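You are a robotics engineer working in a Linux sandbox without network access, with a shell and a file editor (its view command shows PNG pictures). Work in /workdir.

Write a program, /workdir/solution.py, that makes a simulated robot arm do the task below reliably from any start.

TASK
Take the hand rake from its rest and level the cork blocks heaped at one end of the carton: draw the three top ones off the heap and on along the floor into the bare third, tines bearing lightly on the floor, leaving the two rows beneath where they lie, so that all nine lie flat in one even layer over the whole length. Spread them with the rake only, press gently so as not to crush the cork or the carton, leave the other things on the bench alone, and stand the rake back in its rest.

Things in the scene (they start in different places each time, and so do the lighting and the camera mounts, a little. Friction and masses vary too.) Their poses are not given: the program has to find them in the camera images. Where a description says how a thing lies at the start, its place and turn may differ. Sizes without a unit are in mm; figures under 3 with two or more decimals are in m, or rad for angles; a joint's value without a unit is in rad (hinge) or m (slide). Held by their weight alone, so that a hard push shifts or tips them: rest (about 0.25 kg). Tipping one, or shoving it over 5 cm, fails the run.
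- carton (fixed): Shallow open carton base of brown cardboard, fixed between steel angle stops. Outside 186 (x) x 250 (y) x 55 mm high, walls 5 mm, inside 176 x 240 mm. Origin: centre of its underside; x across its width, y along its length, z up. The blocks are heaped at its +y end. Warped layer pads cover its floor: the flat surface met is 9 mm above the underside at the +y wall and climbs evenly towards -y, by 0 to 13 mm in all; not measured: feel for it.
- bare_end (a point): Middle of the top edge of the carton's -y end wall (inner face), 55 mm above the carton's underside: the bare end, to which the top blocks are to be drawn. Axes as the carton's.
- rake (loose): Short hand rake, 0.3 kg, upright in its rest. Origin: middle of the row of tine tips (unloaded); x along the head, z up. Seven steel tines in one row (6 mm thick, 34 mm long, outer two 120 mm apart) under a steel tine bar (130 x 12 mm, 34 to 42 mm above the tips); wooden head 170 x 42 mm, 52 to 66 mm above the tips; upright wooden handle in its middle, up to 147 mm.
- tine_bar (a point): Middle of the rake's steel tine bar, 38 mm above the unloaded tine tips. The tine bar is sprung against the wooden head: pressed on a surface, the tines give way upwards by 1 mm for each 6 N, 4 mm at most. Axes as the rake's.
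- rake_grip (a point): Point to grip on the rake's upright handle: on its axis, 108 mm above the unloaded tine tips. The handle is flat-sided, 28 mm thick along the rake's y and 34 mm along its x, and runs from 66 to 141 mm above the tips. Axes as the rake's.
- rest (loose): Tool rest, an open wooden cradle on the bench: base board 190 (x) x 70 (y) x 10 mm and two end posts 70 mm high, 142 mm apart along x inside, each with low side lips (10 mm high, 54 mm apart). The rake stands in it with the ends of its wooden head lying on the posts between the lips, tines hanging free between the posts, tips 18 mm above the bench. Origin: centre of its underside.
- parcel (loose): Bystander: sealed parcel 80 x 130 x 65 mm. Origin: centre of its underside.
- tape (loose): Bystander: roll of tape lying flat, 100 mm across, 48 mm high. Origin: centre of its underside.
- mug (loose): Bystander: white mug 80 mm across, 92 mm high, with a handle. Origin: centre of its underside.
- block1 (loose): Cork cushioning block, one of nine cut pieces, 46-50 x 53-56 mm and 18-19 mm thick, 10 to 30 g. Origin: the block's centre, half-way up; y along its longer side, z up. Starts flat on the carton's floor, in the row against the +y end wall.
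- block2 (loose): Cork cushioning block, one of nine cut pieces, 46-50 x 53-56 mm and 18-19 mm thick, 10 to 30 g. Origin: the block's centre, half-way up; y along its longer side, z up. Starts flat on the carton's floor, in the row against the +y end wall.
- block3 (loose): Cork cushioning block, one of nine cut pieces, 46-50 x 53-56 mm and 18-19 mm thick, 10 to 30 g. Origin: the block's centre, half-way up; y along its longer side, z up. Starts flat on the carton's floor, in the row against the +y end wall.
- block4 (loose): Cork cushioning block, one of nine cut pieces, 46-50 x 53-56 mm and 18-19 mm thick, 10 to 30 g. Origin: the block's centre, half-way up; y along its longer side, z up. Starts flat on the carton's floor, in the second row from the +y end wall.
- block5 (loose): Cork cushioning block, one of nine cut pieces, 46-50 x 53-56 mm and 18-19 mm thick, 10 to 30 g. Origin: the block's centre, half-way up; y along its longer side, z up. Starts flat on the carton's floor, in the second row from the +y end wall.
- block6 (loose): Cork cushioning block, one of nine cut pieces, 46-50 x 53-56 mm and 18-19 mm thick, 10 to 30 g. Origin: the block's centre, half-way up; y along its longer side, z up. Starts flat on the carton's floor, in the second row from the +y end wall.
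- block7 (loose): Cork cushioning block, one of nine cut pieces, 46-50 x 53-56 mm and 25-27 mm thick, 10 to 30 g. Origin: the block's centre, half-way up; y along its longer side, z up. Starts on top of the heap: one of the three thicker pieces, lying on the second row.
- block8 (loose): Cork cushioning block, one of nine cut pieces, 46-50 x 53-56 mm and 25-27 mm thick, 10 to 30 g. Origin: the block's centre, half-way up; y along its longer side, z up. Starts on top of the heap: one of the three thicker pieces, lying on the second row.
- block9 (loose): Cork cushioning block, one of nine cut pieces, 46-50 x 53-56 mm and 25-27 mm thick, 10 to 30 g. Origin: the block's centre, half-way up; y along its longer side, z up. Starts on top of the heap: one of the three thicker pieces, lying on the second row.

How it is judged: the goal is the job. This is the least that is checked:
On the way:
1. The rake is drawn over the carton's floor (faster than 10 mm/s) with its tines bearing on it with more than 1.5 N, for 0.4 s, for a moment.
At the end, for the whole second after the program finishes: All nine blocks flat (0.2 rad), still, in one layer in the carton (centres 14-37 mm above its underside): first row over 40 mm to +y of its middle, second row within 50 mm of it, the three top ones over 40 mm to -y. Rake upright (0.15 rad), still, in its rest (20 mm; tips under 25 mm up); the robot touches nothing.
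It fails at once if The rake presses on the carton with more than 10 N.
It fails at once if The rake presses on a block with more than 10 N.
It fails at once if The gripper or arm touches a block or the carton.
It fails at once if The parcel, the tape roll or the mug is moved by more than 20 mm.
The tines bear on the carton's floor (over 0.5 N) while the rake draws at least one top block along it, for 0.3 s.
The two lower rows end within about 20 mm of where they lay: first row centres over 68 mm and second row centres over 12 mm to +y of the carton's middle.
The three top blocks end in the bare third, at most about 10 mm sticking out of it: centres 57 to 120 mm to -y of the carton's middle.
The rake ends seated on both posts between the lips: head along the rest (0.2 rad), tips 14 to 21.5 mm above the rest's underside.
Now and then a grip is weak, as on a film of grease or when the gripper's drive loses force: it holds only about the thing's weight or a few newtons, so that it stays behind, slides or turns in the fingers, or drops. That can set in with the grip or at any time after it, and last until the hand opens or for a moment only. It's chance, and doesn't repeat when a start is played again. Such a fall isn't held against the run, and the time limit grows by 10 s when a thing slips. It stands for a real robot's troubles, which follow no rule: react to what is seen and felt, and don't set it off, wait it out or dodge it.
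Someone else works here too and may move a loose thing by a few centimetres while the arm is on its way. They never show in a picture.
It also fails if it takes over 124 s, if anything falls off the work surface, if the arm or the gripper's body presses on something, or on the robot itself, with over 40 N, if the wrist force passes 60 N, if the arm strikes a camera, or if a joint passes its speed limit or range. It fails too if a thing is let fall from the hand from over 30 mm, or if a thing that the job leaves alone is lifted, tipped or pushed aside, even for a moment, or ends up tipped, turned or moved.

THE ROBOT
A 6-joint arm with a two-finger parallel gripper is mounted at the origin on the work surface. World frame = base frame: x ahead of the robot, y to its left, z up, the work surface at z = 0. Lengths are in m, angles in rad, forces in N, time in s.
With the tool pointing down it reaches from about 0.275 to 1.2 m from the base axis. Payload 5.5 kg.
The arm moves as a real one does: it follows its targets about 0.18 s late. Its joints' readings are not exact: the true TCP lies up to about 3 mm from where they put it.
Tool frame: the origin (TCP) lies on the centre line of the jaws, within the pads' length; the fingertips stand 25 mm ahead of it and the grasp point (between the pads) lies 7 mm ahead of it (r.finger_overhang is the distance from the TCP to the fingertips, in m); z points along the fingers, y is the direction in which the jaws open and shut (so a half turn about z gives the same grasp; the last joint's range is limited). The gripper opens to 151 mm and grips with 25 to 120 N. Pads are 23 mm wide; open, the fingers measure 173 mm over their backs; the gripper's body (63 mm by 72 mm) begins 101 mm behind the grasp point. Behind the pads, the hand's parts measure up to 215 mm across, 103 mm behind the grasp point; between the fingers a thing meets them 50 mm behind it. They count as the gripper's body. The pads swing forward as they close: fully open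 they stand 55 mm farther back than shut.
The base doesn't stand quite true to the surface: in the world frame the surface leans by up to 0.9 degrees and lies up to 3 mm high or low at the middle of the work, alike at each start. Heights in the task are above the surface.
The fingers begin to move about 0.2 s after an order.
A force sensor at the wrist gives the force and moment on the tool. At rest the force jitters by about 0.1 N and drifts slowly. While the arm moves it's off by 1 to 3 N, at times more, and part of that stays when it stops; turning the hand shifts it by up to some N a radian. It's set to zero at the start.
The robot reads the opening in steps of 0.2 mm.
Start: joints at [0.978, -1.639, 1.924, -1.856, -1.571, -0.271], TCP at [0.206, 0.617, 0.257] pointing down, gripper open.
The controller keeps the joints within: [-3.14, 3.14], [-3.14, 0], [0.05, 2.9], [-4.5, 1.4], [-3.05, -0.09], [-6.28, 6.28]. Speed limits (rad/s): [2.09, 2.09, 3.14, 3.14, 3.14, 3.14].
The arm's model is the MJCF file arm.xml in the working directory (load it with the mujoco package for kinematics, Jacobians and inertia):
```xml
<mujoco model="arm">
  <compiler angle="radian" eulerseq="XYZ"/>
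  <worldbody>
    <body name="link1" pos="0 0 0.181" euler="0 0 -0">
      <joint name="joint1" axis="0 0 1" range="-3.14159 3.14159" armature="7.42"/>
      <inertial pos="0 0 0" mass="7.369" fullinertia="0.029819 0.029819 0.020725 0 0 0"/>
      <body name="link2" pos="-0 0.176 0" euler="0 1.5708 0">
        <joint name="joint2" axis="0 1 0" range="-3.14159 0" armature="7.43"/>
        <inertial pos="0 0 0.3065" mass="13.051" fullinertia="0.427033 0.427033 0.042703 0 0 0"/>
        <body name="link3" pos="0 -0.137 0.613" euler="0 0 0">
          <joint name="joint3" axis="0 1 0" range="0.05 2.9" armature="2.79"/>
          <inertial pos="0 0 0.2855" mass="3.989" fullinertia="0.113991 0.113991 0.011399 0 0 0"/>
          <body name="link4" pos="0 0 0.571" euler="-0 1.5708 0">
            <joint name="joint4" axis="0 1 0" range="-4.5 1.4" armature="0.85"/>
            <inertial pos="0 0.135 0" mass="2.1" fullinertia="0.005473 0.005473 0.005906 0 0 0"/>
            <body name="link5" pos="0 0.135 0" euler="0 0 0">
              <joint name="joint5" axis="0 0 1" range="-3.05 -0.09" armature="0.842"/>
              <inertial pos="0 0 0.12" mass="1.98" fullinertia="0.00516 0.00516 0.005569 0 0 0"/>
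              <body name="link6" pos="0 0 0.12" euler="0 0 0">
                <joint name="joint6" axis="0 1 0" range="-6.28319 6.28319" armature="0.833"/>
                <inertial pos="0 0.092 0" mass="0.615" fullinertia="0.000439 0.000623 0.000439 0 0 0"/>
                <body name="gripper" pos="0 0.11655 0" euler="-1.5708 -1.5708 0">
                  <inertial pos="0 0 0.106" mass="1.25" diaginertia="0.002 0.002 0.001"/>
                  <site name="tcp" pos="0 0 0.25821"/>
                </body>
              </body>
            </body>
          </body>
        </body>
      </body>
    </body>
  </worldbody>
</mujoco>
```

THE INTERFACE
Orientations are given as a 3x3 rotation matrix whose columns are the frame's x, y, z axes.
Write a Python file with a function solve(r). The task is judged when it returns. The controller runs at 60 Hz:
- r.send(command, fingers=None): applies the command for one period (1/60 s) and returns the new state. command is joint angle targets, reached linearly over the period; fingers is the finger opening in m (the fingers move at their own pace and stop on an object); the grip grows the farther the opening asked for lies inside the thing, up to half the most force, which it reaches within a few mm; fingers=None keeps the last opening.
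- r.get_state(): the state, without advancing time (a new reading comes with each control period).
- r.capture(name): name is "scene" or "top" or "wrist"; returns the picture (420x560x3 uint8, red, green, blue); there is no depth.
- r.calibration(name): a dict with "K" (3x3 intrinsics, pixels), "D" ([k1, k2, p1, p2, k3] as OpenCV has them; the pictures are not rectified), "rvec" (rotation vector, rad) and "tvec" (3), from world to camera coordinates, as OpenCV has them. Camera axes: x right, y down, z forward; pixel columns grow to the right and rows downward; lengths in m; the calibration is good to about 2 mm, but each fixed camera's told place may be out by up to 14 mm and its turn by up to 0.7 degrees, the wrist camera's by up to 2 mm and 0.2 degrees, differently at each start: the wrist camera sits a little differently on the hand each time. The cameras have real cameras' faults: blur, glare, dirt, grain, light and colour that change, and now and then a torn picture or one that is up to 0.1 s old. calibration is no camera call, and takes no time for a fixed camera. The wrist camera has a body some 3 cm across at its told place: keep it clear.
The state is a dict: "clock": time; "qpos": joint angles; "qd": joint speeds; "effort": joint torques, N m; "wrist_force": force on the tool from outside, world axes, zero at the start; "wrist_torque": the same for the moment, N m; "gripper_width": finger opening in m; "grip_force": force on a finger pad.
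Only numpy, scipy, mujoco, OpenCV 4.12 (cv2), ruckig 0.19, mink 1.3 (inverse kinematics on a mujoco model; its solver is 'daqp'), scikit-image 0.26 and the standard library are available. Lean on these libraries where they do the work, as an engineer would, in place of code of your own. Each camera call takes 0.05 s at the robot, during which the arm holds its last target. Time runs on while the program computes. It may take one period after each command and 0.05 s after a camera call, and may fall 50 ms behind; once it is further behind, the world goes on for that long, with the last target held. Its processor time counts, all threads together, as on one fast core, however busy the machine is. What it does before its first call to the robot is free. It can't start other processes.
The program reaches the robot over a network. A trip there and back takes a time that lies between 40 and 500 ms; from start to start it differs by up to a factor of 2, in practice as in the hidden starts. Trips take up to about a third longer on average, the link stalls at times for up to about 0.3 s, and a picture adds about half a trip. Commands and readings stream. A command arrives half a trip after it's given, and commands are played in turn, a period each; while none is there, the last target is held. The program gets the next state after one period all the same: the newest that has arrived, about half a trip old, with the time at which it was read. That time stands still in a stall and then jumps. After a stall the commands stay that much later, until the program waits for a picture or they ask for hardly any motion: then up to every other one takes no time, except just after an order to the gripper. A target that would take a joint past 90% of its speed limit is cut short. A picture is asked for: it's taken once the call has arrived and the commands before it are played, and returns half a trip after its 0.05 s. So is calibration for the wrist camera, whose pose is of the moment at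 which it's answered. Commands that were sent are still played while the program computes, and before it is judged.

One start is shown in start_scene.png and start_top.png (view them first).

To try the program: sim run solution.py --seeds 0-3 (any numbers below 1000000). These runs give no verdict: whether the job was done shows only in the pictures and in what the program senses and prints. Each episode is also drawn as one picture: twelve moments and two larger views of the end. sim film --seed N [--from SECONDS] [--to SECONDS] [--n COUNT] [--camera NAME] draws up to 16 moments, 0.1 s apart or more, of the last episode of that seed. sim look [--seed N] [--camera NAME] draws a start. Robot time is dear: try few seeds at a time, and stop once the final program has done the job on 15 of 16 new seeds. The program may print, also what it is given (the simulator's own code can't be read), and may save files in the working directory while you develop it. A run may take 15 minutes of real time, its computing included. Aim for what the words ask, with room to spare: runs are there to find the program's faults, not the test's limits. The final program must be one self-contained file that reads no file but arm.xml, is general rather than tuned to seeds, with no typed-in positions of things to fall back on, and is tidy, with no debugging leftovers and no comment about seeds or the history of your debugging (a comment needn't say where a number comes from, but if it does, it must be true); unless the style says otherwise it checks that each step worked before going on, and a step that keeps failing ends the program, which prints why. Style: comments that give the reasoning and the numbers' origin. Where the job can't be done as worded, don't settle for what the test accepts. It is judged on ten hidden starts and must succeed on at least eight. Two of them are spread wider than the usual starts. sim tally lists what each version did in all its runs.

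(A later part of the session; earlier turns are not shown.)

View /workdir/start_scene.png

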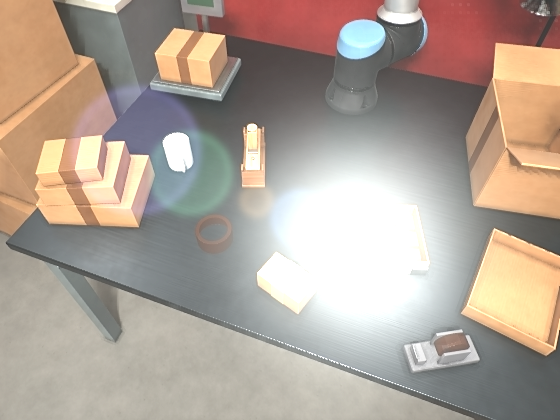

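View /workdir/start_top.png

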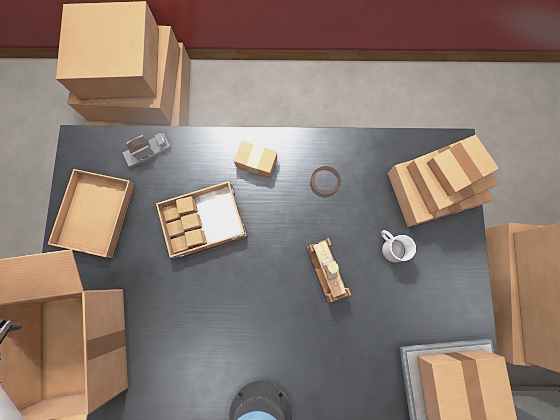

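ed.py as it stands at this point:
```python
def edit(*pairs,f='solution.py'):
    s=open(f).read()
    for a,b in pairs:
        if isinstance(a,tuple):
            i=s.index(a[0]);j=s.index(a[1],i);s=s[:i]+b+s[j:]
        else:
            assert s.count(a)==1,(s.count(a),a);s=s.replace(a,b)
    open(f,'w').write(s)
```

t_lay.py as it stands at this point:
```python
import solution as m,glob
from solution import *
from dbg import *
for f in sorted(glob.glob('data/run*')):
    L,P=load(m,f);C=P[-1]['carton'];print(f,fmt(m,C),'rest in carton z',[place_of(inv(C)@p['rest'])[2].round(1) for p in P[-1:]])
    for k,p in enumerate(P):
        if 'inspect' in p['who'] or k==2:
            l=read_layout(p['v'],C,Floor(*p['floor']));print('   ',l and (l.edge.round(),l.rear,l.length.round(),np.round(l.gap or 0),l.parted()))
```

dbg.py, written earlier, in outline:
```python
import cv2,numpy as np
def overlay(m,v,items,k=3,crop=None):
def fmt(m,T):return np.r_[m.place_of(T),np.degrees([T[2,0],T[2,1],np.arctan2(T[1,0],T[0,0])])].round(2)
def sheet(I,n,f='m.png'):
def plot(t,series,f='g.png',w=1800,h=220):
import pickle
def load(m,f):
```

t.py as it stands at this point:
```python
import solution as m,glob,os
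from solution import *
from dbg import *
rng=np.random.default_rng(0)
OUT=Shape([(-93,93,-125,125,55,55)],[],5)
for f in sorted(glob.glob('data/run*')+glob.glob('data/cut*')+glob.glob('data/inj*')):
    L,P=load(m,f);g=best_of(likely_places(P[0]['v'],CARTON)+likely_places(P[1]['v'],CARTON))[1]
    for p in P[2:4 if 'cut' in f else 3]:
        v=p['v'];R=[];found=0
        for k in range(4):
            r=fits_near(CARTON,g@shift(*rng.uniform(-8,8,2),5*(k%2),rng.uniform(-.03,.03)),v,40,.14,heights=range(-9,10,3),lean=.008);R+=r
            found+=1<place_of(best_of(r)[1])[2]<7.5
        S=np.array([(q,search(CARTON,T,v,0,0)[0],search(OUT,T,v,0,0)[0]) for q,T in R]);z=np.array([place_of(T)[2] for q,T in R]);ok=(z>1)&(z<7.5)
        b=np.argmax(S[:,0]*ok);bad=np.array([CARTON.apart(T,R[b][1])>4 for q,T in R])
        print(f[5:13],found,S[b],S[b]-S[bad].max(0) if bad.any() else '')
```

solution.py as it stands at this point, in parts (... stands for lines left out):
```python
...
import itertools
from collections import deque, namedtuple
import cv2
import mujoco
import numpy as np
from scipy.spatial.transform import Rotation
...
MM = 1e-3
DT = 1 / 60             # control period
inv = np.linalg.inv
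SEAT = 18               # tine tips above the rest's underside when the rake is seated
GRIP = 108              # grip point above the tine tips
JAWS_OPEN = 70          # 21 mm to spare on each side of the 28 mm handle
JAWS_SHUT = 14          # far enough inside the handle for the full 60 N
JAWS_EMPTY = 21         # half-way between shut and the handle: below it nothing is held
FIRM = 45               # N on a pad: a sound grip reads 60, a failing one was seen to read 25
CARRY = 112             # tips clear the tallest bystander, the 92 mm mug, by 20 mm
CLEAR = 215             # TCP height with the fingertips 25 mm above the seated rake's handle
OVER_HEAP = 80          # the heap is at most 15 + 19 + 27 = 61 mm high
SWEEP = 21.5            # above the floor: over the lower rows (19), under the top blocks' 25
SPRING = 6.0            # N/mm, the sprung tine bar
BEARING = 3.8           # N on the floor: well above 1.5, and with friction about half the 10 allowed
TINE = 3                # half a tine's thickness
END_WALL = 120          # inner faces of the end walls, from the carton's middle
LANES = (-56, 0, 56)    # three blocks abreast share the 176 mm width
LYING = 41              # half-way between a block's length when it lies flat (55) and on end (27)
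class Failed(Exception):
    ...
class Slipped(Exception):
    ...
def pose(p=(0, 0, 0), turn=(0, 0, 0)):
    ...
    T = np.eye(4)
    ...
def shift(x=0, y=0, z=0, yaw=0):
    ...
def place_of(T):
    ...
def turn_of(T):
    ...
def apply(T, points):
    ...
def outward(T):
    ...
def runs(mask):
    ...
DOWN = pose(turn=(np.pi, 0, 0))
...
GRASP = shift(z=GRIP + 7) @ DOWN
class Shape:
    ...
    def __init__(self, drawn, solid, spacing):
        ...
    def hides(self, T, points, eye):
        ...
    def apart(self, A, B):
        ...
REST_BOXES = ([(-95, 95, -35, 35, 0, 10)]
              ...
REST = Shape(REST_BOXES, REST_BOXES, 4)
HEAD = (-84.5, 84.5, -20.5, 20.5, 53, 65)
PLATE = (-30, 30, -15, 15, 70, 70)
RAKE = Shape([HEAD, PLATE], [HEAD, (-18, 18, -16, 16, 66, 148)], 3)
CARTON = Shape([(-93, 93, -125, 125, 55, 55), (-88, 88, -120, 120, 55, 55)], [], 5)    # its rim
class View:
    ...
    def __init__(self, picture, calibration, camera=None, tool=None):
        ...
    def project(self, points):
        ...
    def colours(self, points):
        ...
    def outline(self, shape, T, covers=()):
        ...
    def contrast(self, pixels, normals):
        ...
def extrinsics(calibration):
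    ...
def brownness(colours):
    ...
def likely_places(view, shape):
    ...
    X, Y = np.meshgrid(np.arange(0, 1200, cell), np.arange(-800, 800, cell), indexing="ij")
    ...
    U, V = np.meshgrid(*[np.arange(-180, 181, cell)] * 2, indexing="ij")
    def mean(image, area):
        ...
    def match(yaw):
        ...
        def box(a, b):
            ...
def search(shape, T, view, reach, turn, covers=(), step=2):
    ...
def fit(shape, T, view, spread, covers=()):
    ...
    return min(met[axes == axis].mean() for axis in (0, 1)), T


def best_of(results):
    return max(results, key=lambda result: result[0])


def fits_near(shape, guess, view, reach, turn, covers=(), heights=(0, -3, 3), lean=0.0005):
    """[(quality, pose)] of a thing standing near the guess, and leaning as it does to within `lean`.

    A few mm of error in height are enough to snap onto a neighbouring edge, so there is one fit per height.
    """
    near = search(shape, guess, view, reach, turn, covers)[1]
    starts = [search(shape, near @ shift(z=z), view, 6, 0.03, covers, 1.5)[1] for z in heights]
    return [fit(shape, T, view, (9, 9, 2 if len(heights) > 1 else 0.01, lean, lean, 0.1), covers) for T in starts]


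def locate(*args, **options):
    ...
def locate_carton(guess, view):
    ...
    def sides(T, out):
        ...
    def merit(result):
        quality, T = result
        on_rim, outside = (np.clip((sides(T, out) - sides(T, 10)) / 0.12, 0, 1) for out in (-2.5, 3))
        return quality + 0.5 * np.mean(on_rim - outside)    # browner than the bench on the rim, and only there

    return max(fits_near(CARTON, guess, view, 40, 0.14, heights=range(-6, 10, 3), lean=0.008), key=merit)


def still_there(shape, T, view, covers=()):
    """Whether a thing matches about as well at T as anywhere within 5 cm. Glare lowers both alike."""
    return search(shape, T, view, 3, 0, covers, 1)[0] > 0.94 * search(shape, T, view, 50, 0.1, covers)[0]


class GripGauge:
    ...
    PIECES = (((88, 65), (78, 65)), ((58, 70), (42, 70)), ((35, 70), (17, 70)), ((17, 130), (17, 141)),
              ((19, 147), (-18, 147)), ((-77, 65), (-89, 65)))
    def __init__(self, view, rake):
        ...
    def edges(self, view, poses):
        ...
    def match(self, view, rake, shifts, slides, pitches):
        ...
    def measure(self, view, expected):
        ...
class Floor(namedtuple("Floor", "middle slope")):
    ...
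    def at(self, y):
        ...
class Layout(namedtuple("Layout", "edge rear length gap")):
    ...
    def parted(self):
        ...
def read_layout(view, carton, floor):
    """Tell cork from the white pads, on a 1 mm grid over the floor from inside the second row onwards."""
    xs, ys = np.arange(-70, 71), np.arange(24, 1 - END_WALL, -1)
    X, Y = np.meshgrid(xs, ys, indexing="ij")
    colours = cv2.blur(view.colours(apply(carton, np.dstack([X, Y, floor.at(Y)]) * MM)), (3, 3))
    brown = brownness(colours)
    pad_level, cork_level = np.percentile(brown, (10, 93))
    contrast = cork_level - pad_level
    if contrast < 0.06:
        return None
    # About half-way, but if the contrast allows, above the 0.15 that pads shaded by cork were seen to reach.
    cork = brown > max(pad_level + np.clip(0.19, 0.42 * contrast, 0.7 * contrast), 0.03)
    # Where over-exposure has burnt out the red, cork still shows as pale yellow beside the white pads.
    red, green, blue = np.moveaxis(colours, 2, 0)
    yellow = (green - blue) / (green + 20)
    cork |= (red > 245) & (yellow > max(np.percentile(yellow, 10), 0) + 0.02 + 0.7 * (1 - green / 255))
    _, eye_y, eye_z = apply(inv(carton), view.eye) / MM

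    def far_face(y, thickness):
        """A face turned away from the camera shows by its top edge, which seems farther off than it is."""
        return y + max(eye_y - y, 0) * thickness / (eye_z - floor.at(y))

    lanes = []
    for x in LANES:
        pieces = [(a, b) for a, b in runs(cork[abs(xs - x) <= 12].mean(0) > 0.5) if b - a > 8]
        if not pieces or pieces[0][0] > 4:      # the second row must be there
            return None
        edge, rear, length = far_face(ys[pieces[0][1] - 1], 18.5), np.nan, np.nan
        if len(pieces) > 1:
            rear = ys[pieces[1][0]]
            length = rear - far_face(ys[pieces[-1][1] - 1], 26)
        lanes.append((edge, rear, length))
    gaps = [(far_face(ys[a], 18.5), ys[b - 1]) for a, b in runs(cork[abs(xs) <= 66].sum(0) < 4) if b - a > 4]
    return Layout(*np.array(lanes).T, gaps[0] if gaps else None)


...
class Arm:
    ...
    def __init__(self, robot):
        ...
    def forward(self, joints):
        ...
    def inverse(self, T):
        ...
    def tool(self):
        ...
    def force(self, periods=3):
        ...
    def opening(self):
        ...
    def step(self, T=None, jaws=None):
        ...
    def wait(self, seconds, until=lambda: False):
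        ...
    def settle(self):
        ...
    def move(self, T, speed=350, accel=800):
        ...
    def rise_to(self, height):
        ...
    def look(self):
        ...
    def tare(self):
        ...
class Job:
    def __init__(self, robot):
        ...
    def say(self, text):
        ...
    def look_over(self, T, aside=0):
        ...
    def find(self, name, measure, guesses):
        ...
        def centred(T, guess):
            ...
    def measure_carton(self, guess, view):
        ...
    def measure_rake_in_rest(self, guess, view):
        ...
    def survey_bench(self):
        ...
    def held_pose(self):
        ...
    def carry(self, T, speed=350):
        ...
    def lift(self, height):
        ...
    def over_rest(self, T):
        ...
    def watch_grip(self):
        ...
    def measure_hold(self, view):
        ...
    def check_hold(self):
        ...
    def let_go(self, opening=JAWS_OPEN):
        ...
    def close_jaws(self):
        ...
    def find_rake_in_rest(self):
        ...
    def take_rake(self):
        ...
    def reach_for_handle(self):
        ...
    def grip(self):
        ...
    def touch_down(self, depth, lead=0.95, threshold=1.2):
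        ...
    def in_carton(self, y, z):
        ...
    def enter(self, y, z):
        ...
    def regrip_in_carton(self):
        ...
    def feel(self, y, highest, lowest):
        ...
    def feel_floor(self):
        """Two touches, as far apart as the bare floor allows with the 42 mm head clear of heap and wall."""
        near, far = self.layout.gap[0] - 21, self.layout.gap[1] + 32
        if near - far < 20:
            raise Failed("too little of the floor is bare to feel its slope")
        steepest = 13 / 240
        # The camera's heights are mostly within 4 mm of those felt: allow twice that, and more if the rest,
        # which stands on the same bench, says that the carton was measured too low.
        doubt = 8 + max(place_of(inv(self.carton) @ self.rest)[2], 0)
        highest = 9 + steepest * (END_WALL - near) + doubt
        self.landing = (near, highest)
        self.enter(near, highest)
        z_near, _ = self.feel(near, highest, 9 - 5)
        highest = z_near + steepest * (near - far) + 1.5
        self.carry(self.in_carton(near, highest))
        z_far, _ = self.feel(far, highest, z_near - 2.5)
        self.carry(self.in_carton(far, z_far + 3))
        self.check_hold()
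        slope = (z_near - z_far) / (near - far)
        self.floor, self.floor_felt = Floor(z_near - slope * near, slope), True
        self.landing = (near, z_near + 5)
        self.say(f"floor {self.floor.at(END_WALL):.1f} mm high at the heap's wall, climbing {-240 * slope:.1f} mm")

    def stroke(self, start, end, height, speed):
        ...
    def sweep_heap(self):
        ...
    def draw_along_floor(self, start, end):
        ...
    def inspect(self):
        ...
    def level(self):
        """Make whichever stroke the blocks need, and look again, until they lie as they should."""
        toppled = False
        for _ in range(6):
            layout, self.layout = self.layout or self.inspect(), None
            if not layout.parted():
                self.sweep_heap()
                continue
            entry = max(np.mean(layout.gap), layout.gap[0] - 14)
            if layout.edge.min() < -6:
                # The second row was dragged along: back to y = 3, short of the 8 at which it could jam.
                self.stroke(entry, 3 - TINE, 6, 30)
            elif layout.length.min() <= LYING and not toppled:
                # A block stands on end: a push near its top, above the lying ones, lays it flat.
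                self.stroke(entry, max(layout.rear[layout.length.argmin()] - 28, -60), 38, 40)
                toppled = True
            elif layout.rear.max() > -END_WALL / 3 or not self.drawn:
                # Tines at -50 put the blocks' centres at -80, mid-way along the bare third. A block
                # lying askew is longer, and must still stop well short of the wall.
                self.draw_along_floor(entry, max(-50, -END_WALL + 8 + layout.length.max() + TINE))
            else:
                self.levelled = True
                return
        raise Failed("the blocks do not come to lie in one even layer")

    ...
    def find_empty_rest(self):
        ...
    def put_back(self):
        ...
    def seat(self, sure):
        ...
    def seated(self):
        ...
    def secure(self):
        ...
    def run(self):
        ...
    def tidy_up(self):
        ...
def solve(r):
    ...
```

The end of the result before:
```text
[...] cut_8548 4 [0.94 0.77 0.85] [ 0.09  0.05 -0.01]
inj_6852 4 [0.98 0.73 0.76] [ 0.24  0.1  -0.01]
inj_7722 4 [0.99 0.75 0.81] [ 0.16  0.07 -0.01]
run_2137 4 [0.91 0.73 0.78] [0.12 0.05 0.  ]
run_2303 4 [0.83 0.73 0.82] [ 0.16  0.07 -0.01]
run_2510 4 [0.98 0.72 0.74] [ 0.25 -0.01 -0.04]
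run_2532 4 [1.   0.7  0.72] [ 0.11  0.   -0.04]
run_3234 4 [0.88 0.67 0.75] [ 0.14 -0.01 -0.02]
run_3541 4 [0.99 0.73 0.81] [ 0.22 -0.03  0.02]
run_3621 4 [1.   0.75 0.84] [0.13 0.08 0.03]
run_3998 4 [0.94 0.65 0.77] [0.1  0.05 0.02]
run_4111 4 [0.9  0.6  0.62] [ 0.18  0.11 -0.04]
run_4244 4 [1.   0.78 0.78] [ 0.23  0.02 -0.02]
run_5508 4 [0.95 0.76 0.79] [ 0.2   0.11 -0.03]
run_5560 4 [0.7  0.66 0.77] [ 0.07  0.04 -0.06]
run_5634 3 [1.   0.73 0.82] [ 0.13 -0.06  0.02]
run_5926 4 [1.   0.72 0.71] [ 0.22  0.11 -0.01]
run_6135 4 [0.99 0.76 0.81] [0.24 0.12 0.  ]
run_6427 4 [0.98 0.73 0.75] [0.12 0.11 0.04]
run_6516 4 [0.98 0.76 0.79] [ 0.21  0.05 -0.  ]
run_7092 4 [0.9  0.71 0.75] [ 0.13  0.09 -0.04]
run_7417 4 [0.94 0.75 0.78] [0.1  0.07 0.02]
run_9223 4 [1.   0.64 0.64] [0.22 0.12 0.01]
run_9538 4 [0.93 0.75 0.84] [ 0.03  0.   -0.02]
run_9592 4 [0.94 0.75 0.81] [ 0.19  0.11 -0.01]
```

```bash
cd /workdir; python - <<'E'
from ed import edit
edit((('def fits_near','def still_there'),'''def locate(shape, guess, view, reach, turn, covers=(), heights=(0, -3, 3), lean=0.0005):
    """(quality, pose) of a thing standing near the guess, and leaning as it does to within `lean`.

    A few mm of error in height are enough to snap onto a neighbouring edge, so several heights
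    are tried. Given only one, the fit keeps it.
    """
    near = search(shape, guess, view, reach, turn, covers)[1]
    starts = [search(shape, near @ shift(z=z), view, 6, 0.03, covers, 1.5)[1] for z in heights]
    spread = (9, 9, 2 if len(heights) > 1 else 0.01, lean, lean, 0.1)
    return best_of(fit(shape, T, view, spread, covers) for T in starts)


def locate_carton(guess, view):
    """As locate, but also makes sure that no side of the rim has its inner edge taken for its outer."""
    lean = 0.008    # half the bench's greatest
    quality, T = locate(CARTON, guess, view, 40, 0.14, heights=range(-6, 7, 3), lean=lean)
    # That mistake shifts the rim by a 5 mm wall, or makes it 2 % too big or small: 9 mm in height from here.
    others = [(5, 0, 0), (-5, 0, 0), (0, 5, 0), (0, -5, 0), *itertools.product((-2, 2), (-2.5, 2.5), (-9, 9))]
    return best_of([(quality, T)] + [fit(CARTON, T @ shift(*by), view, (9, 9, 2, lean, lean, 0.1)) for by in others])


'''),
("    cork = brown > max(pad_level + np.clip(0.19, 0.42 * contrast, 0.7 * contrast), 0.03)\n","    cork = brown > pad_level + np.clip(0.19 - max(-pad_level, 0), 0.42 * contrast, 0.7 * contrast)\n"),
('''    cork |= (red > 245) & (yellow > max(np.percentile(yellow, 10), 0) + 0.02 + 0.7 * (1 - green / 255))
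''','''    pale_cork = yellow > max(np.percentile(yellow, 10), 0) + 0.02 + 0.7 * (1 - green / 255)
    cork = np.where(red > 245, pale_cork | (cork & (brown > 0.19)), cork & (blue < 240))
'''),
("    # About half-way, but if the contrast allows, above the 0.15 that pads shaded by cork were seen to reach.","    # About half-way; but in warm light, if the contrast allows, above the 0.15 that shaded pads were seen to reach."),
("and not toppled:","and not (toppled or self.drawn):"),
("self.feel(near, highest, 9 - 5)","self.feel(near, highest, 9 - doubt - 3)"))
E
rm data/run_9538.pkl; python t_lay.py 2>&1| sed 's/array//g' | grep -v '^data' > lay.txt; grep -v nan lay.txt; grep nan lay.txt | cut -c1-100
cat > t.py <<'E'
import solution as m,glob,os
from solution import *
from dbg import *
rng=np.random.default_rng(0)
for f in sorted(glob.glob('data/run*')+glob.glob('data/cut*')+glob.glob('data/inj*')):
    L,P=load(m,f);g=best_of(likely_places(P[0]['v'],CARTON)+likely_places(P[1]['v'],CARTON))[1]
    for p in P[2:4 if 'cut' in f else 3]:
        R=np.array([fmt(m,locate_carton(g@shift(*rng.uniform(-8,8,2),5*(k%2),rng.uniform(-.03,.03)),p['v'])[1]) for k in range(6)]);print(f[5:13],R.mean(0)[2:5],np.ptp(R,axis=0)[:3])
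E
python t.py
```

```text
    (([8., 8., 8.]), ([-16., -15., -16.]), ([47., 49., 49.]), ([  6., -14.]), True)
    (([8., 8., 8.]), ([-51., -51., -51.]), ([54., 54., 54.]), ([  6., -49.]), True)
    (([6., 6., 6.]), ([-18., -18., -17.]), ([49., 49., 51.]), ([  4., -15.]), True)
    (([6., 6., 6.]), ([-53., -53., -53.]), ([53., 53., 53.]), ([  4., -51.]), True)
    (([7., 7., 7.]), ([-17., -17., -17.]), ([49., 52., 52.]), ([  5., -15.]), True)
    (([7., 7., 7.]), ([-53., -53., -52.]), ([53., 53., 54.]), ([  5., -51.]), True)
    (([6., 6., 7.]), ([-18., -18., -18.]), ([50., 51., 51.]), ([  5., -16.]), True)
    (([7., 6., 7.]), ([-56., -55., -56.]), ([50., 51., 50.]), ([  5., -54.]), True)
    (([7., 7., 7.]), ([-18., -18., -18.]), ([49., 50., 50.]), ([  5., -17.]), True)
    (([7., 7., 8.]), ([-53., -54., -53.]), ([50., 52., 53.]), ([  6., -52.]), True)
    (([5., 5., 5.]), ([-17., -16., -17.]), ([49., 51., 50.]), ([  3., -15.]), True)
    (([7., 7., 6.]), ([-52., -52., -53.]), ([53., 54., 53.]), ([  5., -51.]), True)
    (([6., 6., 6.]), ([-19., -19., -19.]), ([50., 50., 51.]), ([  4., -17.]), True)
    (([6., 7., 6.]), ([-56., -56., -56.]), ([50., 50., 50.]), ([  5., -54.]), True)
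    (([8., 6., 6.]), ([-19., -21., -20.]), ([48., 45., 46.]), ([  5., -18.]), True)
    (([ 7.,  8., 10.]), ([-55., -57., -59.]), ([51., 48., 45.]), ([  6., -54.]), True)
    (([7., 6., 7.]), ([-19., -20., -20.]), ([48., 47., 47.]), ([  5., -18.]), True)
    (([5., 5., 6.]), ([-15., -16., -18.]), ([52., 52., 50.]), ([  4., -14.]), True)
    (([5., 6., 6.]), ([-53., -54., -54.]), ([53., 52., 52.]), ([  4., -52.]), True)
    (([8., 7., 8.]), ([-18., -18., -18.]), ([47., 49., 49.]), ([  5., -17.]), True)
    (([8., 7., 8.]), ([-54., -54., -54.]), ([48., 50., 49.]), ([  6., -53.]), True)
    (([8., 8., 7.]), ([-21., -20., -19.]), ([45., 47., 49.]), ([  6., -17.]), True)
    (([9., 9., 8.]), ([-54., -55., -54.]), ([52., 51., 52.]), ([  6., -53.]), True)
    (([8., 6., 6.]), ([-19., -18., -18.]), ([46., 48., 48.]), ([  5., -16.]), True)
    (([8., 6., 7.]), ([-54., -53., -54.]), ([48., 51., 50.]), ([  5., -52.]), True)
    (([7., 6., 7.]), ([-19., -18., -18.]), ([47., 49., 49.]), ([  5., -17.]), True)
    (([7., 7., 7.]), ([-53., -53., -54.]), ([50., 53., 52.]), ([  5., -52.]), True)
    (([6., 7., 8.]), ([-17., -18., -18.]), ([50., 50., 50.]), ([  5., -16.]), True)
    (([6., 6., 7.]), ([-53., -53., -53.]), ([50., 53., 53.]), ([  4., -52.]), True)
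    (([7., 8., 8.]), ([-18., -18., -18.]), ([47., 48., 48.]), ([  6., -17.]), True)
    (([7., 8., 8.]), ([-54., -53., -53.]), ([47., 52., 52.]), ([  6., -52.]), True)
    (([7., 7., 7.]), ([-18., -18., -17.]), ([48., 49., 50.]), ([  5., -16.]), True)
    (([7., 6., 7.]), ([-53., -53., -52.]), ([53., 53., 54.]), ([  5., -51.]), True)
    (([6., 5., 6.]), ([-18., -18., -18.]), ([48., 50., 50.]), ([  3., -16.]), True)
    (([6., 5., 6.]), ([-53., -53., -53.]), ([49., 53., 53.]), ([  3., -51.]), True)
    (([6., 6., 7.]), ([-16., -16., -15.]), ([50., 52., 52.]), ([  0., -14.]), True)
    (([8., 7., 9.]), ([-16., -15., -15.]), ([49., 52., 52.]), ([ -2., -14.]), False)
    (([7., 6., 7.]), ([-15., -15., -14.]), ([52., 53., 54.]), ([-72., -93.]), False)
    (([9., 8., 8.]), ([-24., -22., -21.]), ([41., 45., 45.]), ([  7., -20.]), True)
    (([8., 8., 8.]), ([-61., -57., -58.]), ([40., 45., 36.]), ([  6., -56.]), True)
    (([7., 6., 7.]), ([-19., -19., -19.]), ([48., 49., 49.]), ([  5., -17.]), True)
    (([7., 6., 7.]), ([-55., -55., -55.]), ([47., 49., 51.]), ([  5., -54.]), True)
    (([6., 6., 6.]), ([nan, nan, nan]), ([nan, nan, nan]), ([   4., -118.]), False)
    (([5., 4., 5.]), ([nan, nan, nan]), ([nan, nan, nan]), ([   3., -116.]), False)
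    (([ 5., -1.,  0.]), ([nan, nan, nan]), ([nan, nan, nan]), ([  -2., -118.]), False)
    (([ 4., -4., -3.]), ([nan, nan, nan]), ([nan, nan, nan]), ([  -6., -118.]), False)
    (([4., 4., 4.]), ([nan, nan, nan]), ([nan, nan, nan]), ([   2., -118.]), False)
    (([-1., -2.,  4.]), ([nan, nan, nan]), ([nan, nan, nan]), ([  -4., -118.]), False)
    (([-1.,  0.,  3.]), ([nan, nan, nan]), ([nan, nan, nan]), ([  -2., -117.]), False)
    (([0., 6., 1.]), ([nan, nan, nan]), ([nan, nan, nan]), ([  -2., -118.]), False)
    (([10.,  3., -1.]), ([nan, nan, nan]), ([nan, nan, nan]), ([  -3., -118.]), False)
    (([-3.,  3.,  4.]), ([nan, nan, nan]), ([nan, nan, nan]), ([  -4., -116.]), False)
    (([-2.,  5., -2.]), ([nan, nan, nan]), ([nan, nan, nan]), ([  -4., -118.]), False)
    (([ 5.,  3., -2.]), ([nan, nan, nan]), ([nan, nan, nan]), ([  -5., -118.]), False)
    (([7., 6., 6.]), ([nan, nan, nan]), ([nan, nan, nan]), ([   5., -118.]), False)
    (([7., 3., 4.]), ([nan, nan, nan]), ([nan, nan, nan]), ([   2., -118.]), False)
    (([ 5., -1.,  6.]), ([nan, nan, nan]), ([nan, nan, nan]), ([  -3., -118.]), False)
    (([ 7., -1., -1.]), ([nan, nan, nan]), ([nan, nan, nan]), ([  -3., -118.]), False)
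    (([5., 2., 2.]), ([nan, nan, nan]), ([nan, nan, nan]), ([   0., -117.]), False)
    (([2., 0., 4.]), ([nan, nan, nan]), ([nan, nan, nan]), ([  -1., -118.]), False)
    (([4., 4., 4.]), ([nan, nan, nan]), ([nan, nan, nan]), ([   3., -116.]), False)
    (([1., 2., 2.]), ([nan, nan, nan]), ([nan, nan, nan]), ([  -1., -118.]), False)
    (([ 6.,  3., -2.]), ([nan, nan, nan]), ([nan, nan, nan]), ([  -3., -118.]), False)
cut_8548 [ 4.9  -0.4   0.14] [0.02 0.02 0.08]
cut_8548 [ 5.02 -0.5   0.21] [0.01 0.03 0.11]
inj_6852 [ 4.38 -0.34  0.37] [0.   0.   0.05]
inj_7722 [ 4.7  -0.57  0.09] [0.   0.   0.03]
run_2137 [ 4.58 -0.23  0.37] [0.02 0.01 0.17]
run_2303 [ 5.92 -0.47  0.23] [0.01 0.   0.02]
run_2510 [ 2.98 -0.55  0.28] [0.   0.01 0.02]
run_2532 [ 4.99 -0.34  0.09] [0.03 0.   0.1 ]
run_3234 [ 4.36 -0.25  0.39] [0.01 0.01 0.04]
run_3541 [ 3.94 -0.41  0.24] [0.01 0.03 0.11]
run_3621 [ 3.41 -0.41  0.21] [0.01 0.   0.03]
run_3998 [ 3.99 -0.01  0.15] [0.02 0.05 0.23]
run_4111 [ 3.45 -0.28  0.4 ] [0.16 0.1  0.41]
run_4244 [ 3.92 -0.3   0.08] [0.02 0.01 0.07]
run_5508 [ 4.91 -0.64  0.23] [0.01 0.01 0.07]
run_5560 [ 4.76 -0.4  -0.07] [0.06 0.04 0.33]
run_5634 [ 4.41 -0.32  0.14] [0.01 0.1  0.23]
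run_5926 [ 4.3  -0.47  0.26] [0.01 0.01 0.04]
run_6135 [ 3.88 -0.26  0.53] [0.03 0.1  0.28]
run_6427 [ 5.68 -0.42  0.4 ] [0.01 0.   0.01]
run_6516 [ 2.72 -0.49  0.13] [0.01 0.01 0.06]
run_7092 [ 2.23 -0.44  0.24] [0.03 0.01 0.06]
run_7417 [ 5.55 -0.29  0.27] [0.02 0.01 0.05]
run_9223 [ 5.11 -0.46  0.28] [0.   0.01 0.03]
run_9592 [ 3.4  -0.53  0.23] [0.   0.   0.02]
```

```bash
cd /workdir; awk 'length>120' solution.py; md5sum solution.py; sim run solution.py --seeds 3000-3015 > final.txt; grep -vE 'drawn,|printed:|rake taken' final.txt | sed 's/(forces smoothed.*limit)//'
```

```text
dc88c2829132747a41ba753954186047  solution.py
seed 3000: ran (68.18 s, 2.89 s of it while the program computed)
  peaks : {'wrist_N': 10.35, 'joint_speed': 0.59}
      6.8 s  carton at [599.7 156.4   2.1] mm (fit 1.00)
     11.2 s  rest with the rake at [ 468.1 -233.4    2.7] mm (fit 0.90)
     34.8 s  floor 11.3 mm high at the heap's wall, climbing 3.5 mm
     43.0 s  second row ends at y = [6. 5. 6.], top blocks begin at [-16. -18. -18.] and are [51. 51. 51.] mm long
     51.6 s  drawn to y = -50 mm, bearing for 1.7 s with up to 3.8 N
     53.8 s  second row ends at y = [6. 4. 6.], top blocks begin at [-53. -53. -53.] and are [53. 53. 53.] mm long
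     66.2 s  rest with the rake at [ 468.1 -233.4    2.6] mm (fit 0.85)
     66.2 s  rake lies [ 0.2 -0.5] mm from the middle of its seat
     66.2 s  done: the blocks lie in one layer and the rake is in its rest
seed 3001: ran (68.5 s, 2.75 s of it while the program computed)
  peaks : {'wrist_N': 9.46, 'joint_speed': 0.55}
      7.9 s  carton at [623.9 123.8   4.7] mm (fit 0.97)
     11.8 s  rest with the rake at [ 477.9 -222.8    3.9] mm (fit 0.76)
     36.1 s  floor 9.6 mm high at the heap's wall, climbing 0.4 mm
     44.1 s  second row ends at y = [5. 5. 4.], top blocks begin at [-17. -19. -19.] and are [51. 51. 51.] mm long
     52.7 s  drawn to y = -50 mm, bearing for 1.7 s with up to 3.9 N
     54.9 s  second row ends at y = [5. 5. 5.], top blocks begin at [-54. -54. -54.] and are [52. 52. 52.] mm long
     66.5 s  rest with the rake at [ 477.8 -223.2    5.7] mm (fit 0.89)
     66.5 s  rake lies [ 0.  -0.2] mm from the middle of its seat
     66.5 s  done: the blocks lie in one layer and the rake is in its rest
seed 3002: ran (75.17 s, 2.98 s of it while the program computed)
  peaks : {'wrist_N': 8.9, 'joint_speed': 0.59}
      6.4 s  carton at [506.9  84.    4.4] mm (fit 0.93)
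     10.8 s  rest with the rake at [ 455.  -304.2    4.5] mm (fit 0.80)
     36.2 s  floor 11.2 mm high at the heap's wall, climbing 2.2 mm
     44.6 s  second row ends at y = [5. 4. 0.], top blocks begin at [-16. -15. -13.] and are [56. 55. 57.] mm long
     46.6 s  second row ends at y = [7. 5. 6.], top blocks begin at [-16. -15. -15.] and are [51. 54. 53.] mm long
     56.6 s  drawn to y = -50 mm, bearing for 1.8 s with up to 3.9 N
     58.9 s  second row ends at y = [7. 6. 6.], top blocks begin at [-61. -53. -52.] and are [38. 53. 54.] mm long
     60.8 s  second row ends at y = [8. 6. 7.], top blocks begin at [-53. -53. -52.] and are [51. 51. 52.] mm long
     73.1 s  rest with the rake at [ 455.3 -304.4    4.1] mm (fit 0.89)
     73.1 s  rake lies [-0.3  0.3] mm from the middle of its seat
     73.1 s  done: the blocks lie in one layer and the rake is in its rest
seed 3003: ran (71.38 s, 2.57 s of it while the program computed)
  peaks : {'wrist_N': 9.92, 'joint_speed': 0.55}
      8.1 s  carton at [543.2 222.6   4.5] mm (fit 0.90)
     10.8 s  rest with the rake at [ 447.6 -163.2    4.1] mm (fit 0.66)
     36.7 s  floor 10.4 mm high at the heap's wall, climbing 1.9 mm
     45.2 s  second row ends at y = [5. 5. 4.], top blocks begin at [-17. -19. -18.] and are [51. 50. 51.] mm long
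     54.2 s  drawn to y = -50 mm, bearing for 1.6 s with up to 3.9 N
     56.5 s  second row ends at y = [6. 5. 5.], top blocks begin at [-53. -54. -54.] and are [53. 52. 52.] mm long
     69.2 s  rest with the rake at [ 448.  -163.2    3.4] mm (fit 0.84)
     69.2 s  rake lies [-1.   0.2] mm from the middle of its seat
     69.2 s  done: the blocks lie in one layer and the rake is in its rest
seed 3004: ran (29.35 s, 2.43 s of it while the program computed)
  peaks : {'wrist_N': 8.87, 'joint_speed': 0.5}
      7.5 s  carton at [524.2 201.1   4.7] mm (fit 0.93)
     11.7 s  rest with the rake at [ 589.5 -296.2    2.5] mm (fit 0.88)
     19.8 s  stopped: too little of the floor is bare to feel its slope
seed 3005: ran (95.5 s, 4.03 s of it while the program computed)
  peaks : {'wrist_N': 9.06, 'joint_speed': 0.62}
      9.0 s  carton at [573.2  46.1   4.5] mm (fit 0.89)
     33.7 s  rest with the rake at [ 620.1 -281.6    4.1] mm (fit 0.93)
     58.9 s  floor 11.3 mm high at the heap's wall, climbing 10.6 mm
     67.8 s  second row ends at y = [8. 7. 8.], top blocks begin at [-18. -18. -19.] and are [48. 49. 48.] mm long
     77.4 s  drawn to y = -50 mm, bearing for 1.6 s with up to 4.1 N
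     79.9 s  second row ends at y = [8. 7. 8.], top blocks begin at [-54. -54. -54.] and are [48. 52. 52.] mm long
     93.1 s  rest with the rake at [ 620.3 -281.6    3.2] mm (fit 0.96)
     93.1 s  rake lies [ 0.1 -0.5] mm from the middle of its seat
     93.1 s  done: the blocks lie in one layer and the rake is in its rest
seed 3006: ran (75.13 s, 2.96 s of it while the program computed)
  peaks : {'wrist_N': 9.58, 'joint_speed': 0.63}
      6.8 s  carton at [563.8  10.8   3.5] mm (fit 0.99)
     12.9 s  rest with the rake at [ 485.5 -179.3    2.9] mm (fit 0.81)
     40.4 s  floor 9.1 mm high at the heap's wall, climbing 1.4 mm
     49.1 s  second row ends at y = [7. 6. 7.], top blocks begin at [-18. -18. -18.] and are [50. 51. 51.] mm long
     58.5 s  drawn to y = -50 mm, bearing for 1.6 s with up to 4.0 N
     60.9 s  second row ends at y = [5. 5. 6.], top blocks begin at [-52. -53. -53.] and are [54. 53. 53.] mm long
     72.9 s  rest with the rake at [ 486.1 -179.8    3.9] mm (fit 0.97)
     72.9 s  rake lies [-0.6  0.3] mm from the middle of its seat
     72.9 s  done: the blocks lie in one layer and the rake is in its rest
seed 3007: ran (70.88 s, 2.73 s of it while the program computed)
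  peaks : {'wrist_N': 9.83, 'joint_speed': 0.55}
      6.5 s  carton at [592.  133.7   4.1] mm (fit 1.00)
      9.2 s  rest with the rake at [ 624.  -198.9    2.2] mm (fit 0.83)
     33.5 s  floor 9.4 mm high at the heap's wall, climbing 5.2 mm
     41.9 s  second row ends at y = [6. 6. 6.], top blocks begin at [-21. -20. -20.] and are [44. 47. 47.] mm long
     50.8 s  drawn to y = -50 mm, bearing for 1.6 s with up to 4.1 N
     53.0 s  second row ends at y = [6. 7. 7.], top blocks begin at [-63. -61. -60.] and are [ 7. 18. 42.] mm long
     55.0 s  second row ends at y = [8. 8. 8.], top blocks begin at [ nan -63. -61.] and are [nan 12. 39.] mm long
     56.9 s  second row ends at y = [7. 7. 7.], top blocks begin at [ nan -61. -59.] and are [nan 18. 42.] mm long
     68.7 s  rest with the rake at [ 624.1 -198.9    2. ] mm (fit 0.84)
     68.7 s  rake lies [ 0.1 -0.3] mm from the middle of its seat
     68.7 s  done: the blocks lie in one layer and the rake is in its rest
seed 3008: ran (70.36 s, 2.92 s of it while the program computed)
  peaks : {'wrist_N': 10.39, 'joint_speed': 0.52}
      7.8 s  carton at [627.8 175.7   4.2] mm (fit 1.00)
     12.0 s  rest with the rake at [ 549.6 -123.4    3.9] mm (fit 0.94)
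     36.9 s  floor 10.0 mm high at the heap's wall, climbing 1.0 mm
     45.3 s  second row ends at y = [8. 7. 8.], top blocks begin at [-20. -21. -19.] and are [45. 46. 47.] mm long
     54.1 s  drawn to y = -50 mm, bearing for 1.7 s with up to 4.2 N
     56.4 s  second row ends at y = [-2.  4.  4.], top blocks begin at [-53. -54. -54.] and are [51. 52. 52.] mm long
     68.2 s  rest with the rake at [ 549.6 -123.5    3.9] mm (fit 0.91)
     68.2 s  rake lies [ 0.  -0.5] mm from the middle of its seat
     68.2 s  done: the blocks lie in one layer and the rake is in its rest
seed 3009: ran (117.19 s, 3.68 s of it while the program computed)
  peaks : {'wrist_N': 5.92, 'joint_speed': 0.46}
      8.3 s  carton at [570.4  97.1   2.7] mm (fit 0.99)
     12.3 s  rest with the rake at [ 656.8 -181.5    1.9] mm (fit 0.91)
     36.9 s  floor 10.4 mm high at the heap's wall, climbing 4.2 mm
     45.5 s  the rake has slid -17.1 mm and turned 0.126 rad
     45.5 s  the grip is not to be trusted
     56.5 s  the rake has slid 5.0 mm and turned 0.000 rad
     60.2 s  the rake has slid -18.5 mm and turned 0.000 rad
     60.2 s  rake gripped anew
     63.1 s  second row ends at y = [8. 7. 7.], top blocks begin at [-14. -16. -16.] and are [53. 53. 52.] mm long
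     70.8 s  stopped: the carton's floor was not felt where it should be
     81.9 s  the rake does not bear where its seat should be
     85.4 s  rest at [ 656.5 -181.3    1.8] mm (fit 0.79)
     96.8 s  the rake does not bear where its seat should be
    100.2 s  rest at [ 656.4 -181.4    1.8] mm (fit 0.78)
    111.7 s  the rake does not bear where its seat should be
    115.1 s  rest at [ 656.4 -181.4    1.4] mm (fit 0.79)
    115.1 s  nor could the rake be put back: the rake does not go into its rest
seed 3010: ran (69.84 s, 2.67 s of it while the program computed)
  peaks : {'wrist_N': 9.62, 'joint_speed': 0.54}
      7.1 s  carton at [493.6 148.    4.8] mm (fit 1.00)
     10.2 s  rest with the rake at [ 433.8 -319.5    0. ] mm (fit 0.73)
     35.4 s  floor 6.8 mm high at the heap's wall, climbing 6.6 mm
     43.9 s  second row ends at y = [3. 3. 3.], top blocks begin at [-18. -18. -18.] and are [52. 54. 54.] mm long
     52.5 s  drawn to y = -50 mm, bearing for 1.4 s with up to 3.7 N
     54.9 s  second row ends at y = [3. 2. 2.], top blocks begin at [-50. -50. -52.] and are [56. 56. 54.] mm long
     67.8 s  rest with the rake at [ 435.1 -319.3    3.4] mm (fit 0.86)
     67.8 s  rake lies [-0.5 -0.3] mm from the middle of its seat
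     67.8 s  done: the blocks lie in one layer and the rake is in its rest
seed 3011: ran (67.67 s, 2.9 s of it while the program computed)
  peaks : {'wrist_N': 8.03, 'joint_speed': 0.52}
      7.6 s  carton at [616.5 179.4   3.8] mm (fit 0.98)
     11.9 s  rest with the rake at [ 581.5 -260.7    1.4] mm (fit 0.94)
     34.9 s  floor 8.5 mm high at the heap's wall, climbing 7.8 mm
     42.9 s  second row ends at y = [6. 6. 7.], top blocks begin at [-16. -17. -16.] and are [51. 51. 51.] mm long
     51.3 s  drawn to y = -50 mm, bearing for 1.8 s with up to 4.0 N
     53.6 s  second row ends at y = [6. 6. 7.], top blocks begin at [-52. -52. -52.] and are [54. 54. 54.] mm long
     65.6 s  rest with the rake at [ 581.6 -261.     1.2] mm (fit 0.93)
     65.6 s  rake lies [-0.2  0.4] mm from the middle of its seat
     65.6 s  done: the blocks lie in one layer and the rake is in its rest
seed 3012: ran (81.78 s, 3.36 s of it while the program computed)
  peaks : {'wrist_N': 9.1, 'joint_speed': 0.59}
      7.8 s  carton at [566.   86.5   5. ] mm (fit 0.89)
     11.9 s  rest with the rake at [ 601.8 -279.1    2.5] mm (fit 0.92)
     34.1 s  floor 9.0 mm high at the heap's wall, climbing 10.3 mm
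     42.4 s  second row ends at y = [5. 4. 7.], top blocks begin at [-17. -16. -18.] and are [50. 52. 49.] mm long
     51.0 s  drawn to y = -50 mm, bearing for 1.6 s with up to 3.8 N
     53.2 s  second row ends at y = [3. 5. 5.], top blocks begin at [-53. -52. -50.] and are [53. 54. 56.] mm long
     55.4 s  second row ends at y = [-10.   4.  -9.], top blocks begin at [-35. -46. -35.] and are [69. 58. 69.] mm long
     57.1 s  second row ends at y = [4. 5. 4.], top blocks begin at [-51. -51. -53.] and are [57. 57. 55.] mm long
     66.0 s  second row ends at y = [3. 3. 4.], top blocks begin at [-14. -53. -52.] and are [92. 53. 54.] mm long
     67.9 s  second row ends at y = [4. 5. 6.], top blocks begin at [-52. -50. -52.] and are [52. 54. 52.] mm long
     79.7 s  rest with the rake at [ 601.6 -279.3    2.1] mm (fit 0.95)
     79.7 s  rake lies [0.3 0.6] mm from the middle of its seat
     79.7 s  done: the blocks lie in one layer and the rake is in its rest
seed 3013: ran (89.65 s, 3.34 s of it while the program computed)
  peaks : {'wrist_N': 9.81, 'joint_speed': 0.52}
      8.6 s  carton at [508.6  86.9   2.7] mm (fit 0.99)
     12.9 s  rest with the rake at [ 584.8 -272.3    0.6] mm (fit 0.87)
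     19.3 s  the grip has lost force
     28.1 s  rest with the rake at [ 585.1 -272.5    0.5] mm (fit 0.88)
     28.1 s  rake lies [-1.7  1.3] mm from the middle of its seat
     53.9 s  floor 9.0 mm high at the heap's wall, climbing 10.6 mm
     62.8 s  second row ends at y = [6. 5. 7.], top blocks begin at [-18. -18. -18.] and are [48. 49. 48.] mm long
     72.1 s  drawn to y = -50 mm, bearing for 1.6 s with up to 3.9 N
     74.4 s  second row ends at y = [6. 5. 8.], top blocks begin at [-53. -53. -53.] and are [53. 53. 53.] mm long
     87.5 s  rest with the rake at [ 585.1 -272.6    1.1] mm (fit 0.76)
     87.5 s  rake lies [0.3 0.2] mm from the middle of its seat
     87.5 s  done: the blocks lie in one layer and the rake is in its rest
seed 3014: ran (71.66 s, 2.96 s of it while the program computed)
  peaks : {'wrist_N': 9.59, 'joint_speed': 0.59}
      8.0 s  carton at [525.9 125.6   5.4] mm (fit 0.98)
     12.1 s  rest with the rake at [ 512.3 -210.7    3.6] mm (fit 0.94)
     37.7 s  floor 8.8 mm high at the heap's wall, climbing 3.5 mm
     46.2 s  second row ends at y = [6. 5. 5.], top blocks begin at [-14. -14. -14.] and are [52. 53. 53.] mm long
     55.3 s  drawn to y = -50 mm, bearing for 1.8 s with up to 4.2 N
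     57.6 s  second row ends at y = [6. 5. 5.], top blocks begin at [-50. -51. -51.] and are [56. 55. 55.] mm long
     69.5 s  rest with the rake at [ 512.5 -210.8    4. ] mm (fit 0.93)
     69.5 s  rake lies [0.1 0.5] mm from the middle of its seat
     69.5 s  done: the blocks lie in one layer and the rake is in its rest
seed 3015: ran (65.29 s, 2.77 s of it while the program computed)
  peaks : {'wrist_N': 9.75, 'joint_speed': 0.49}
      6.3 s  carton at [592.7 197.6   4.8] mm (fit 0.91)
     10.4 s  rest with the rake at [ 511.9 -210.2    3.9] mm (fit 0.94)
     32.4 s  floor 10.4 mm high at the heap's wall, climbing 7.4 mm
     40.6 s  second row ends at y = [7. 7. 7.], top blocks begin at [-18. -19. -19.] and are [48. 50. 48.] mm long
     49.0 s  drawn to y = -50 mm, bearing for 1.7 s with up to 3.8 N
     51.3 s  second row ends at y = [7. 5. 7.], top blocks begin at [-54. -54. -54.] and are [48. 50. 52.] mm long
     63.3 s  rest with the rake at [ 512.2 -210.3    3.5] mm (fit 0.96)
     63.3 s  rake lies [-0.4 -0.1] mm from the middle of its seat
     63.3 s  done: the blocks lie in one layer and the rake is in its rest
16 run
```

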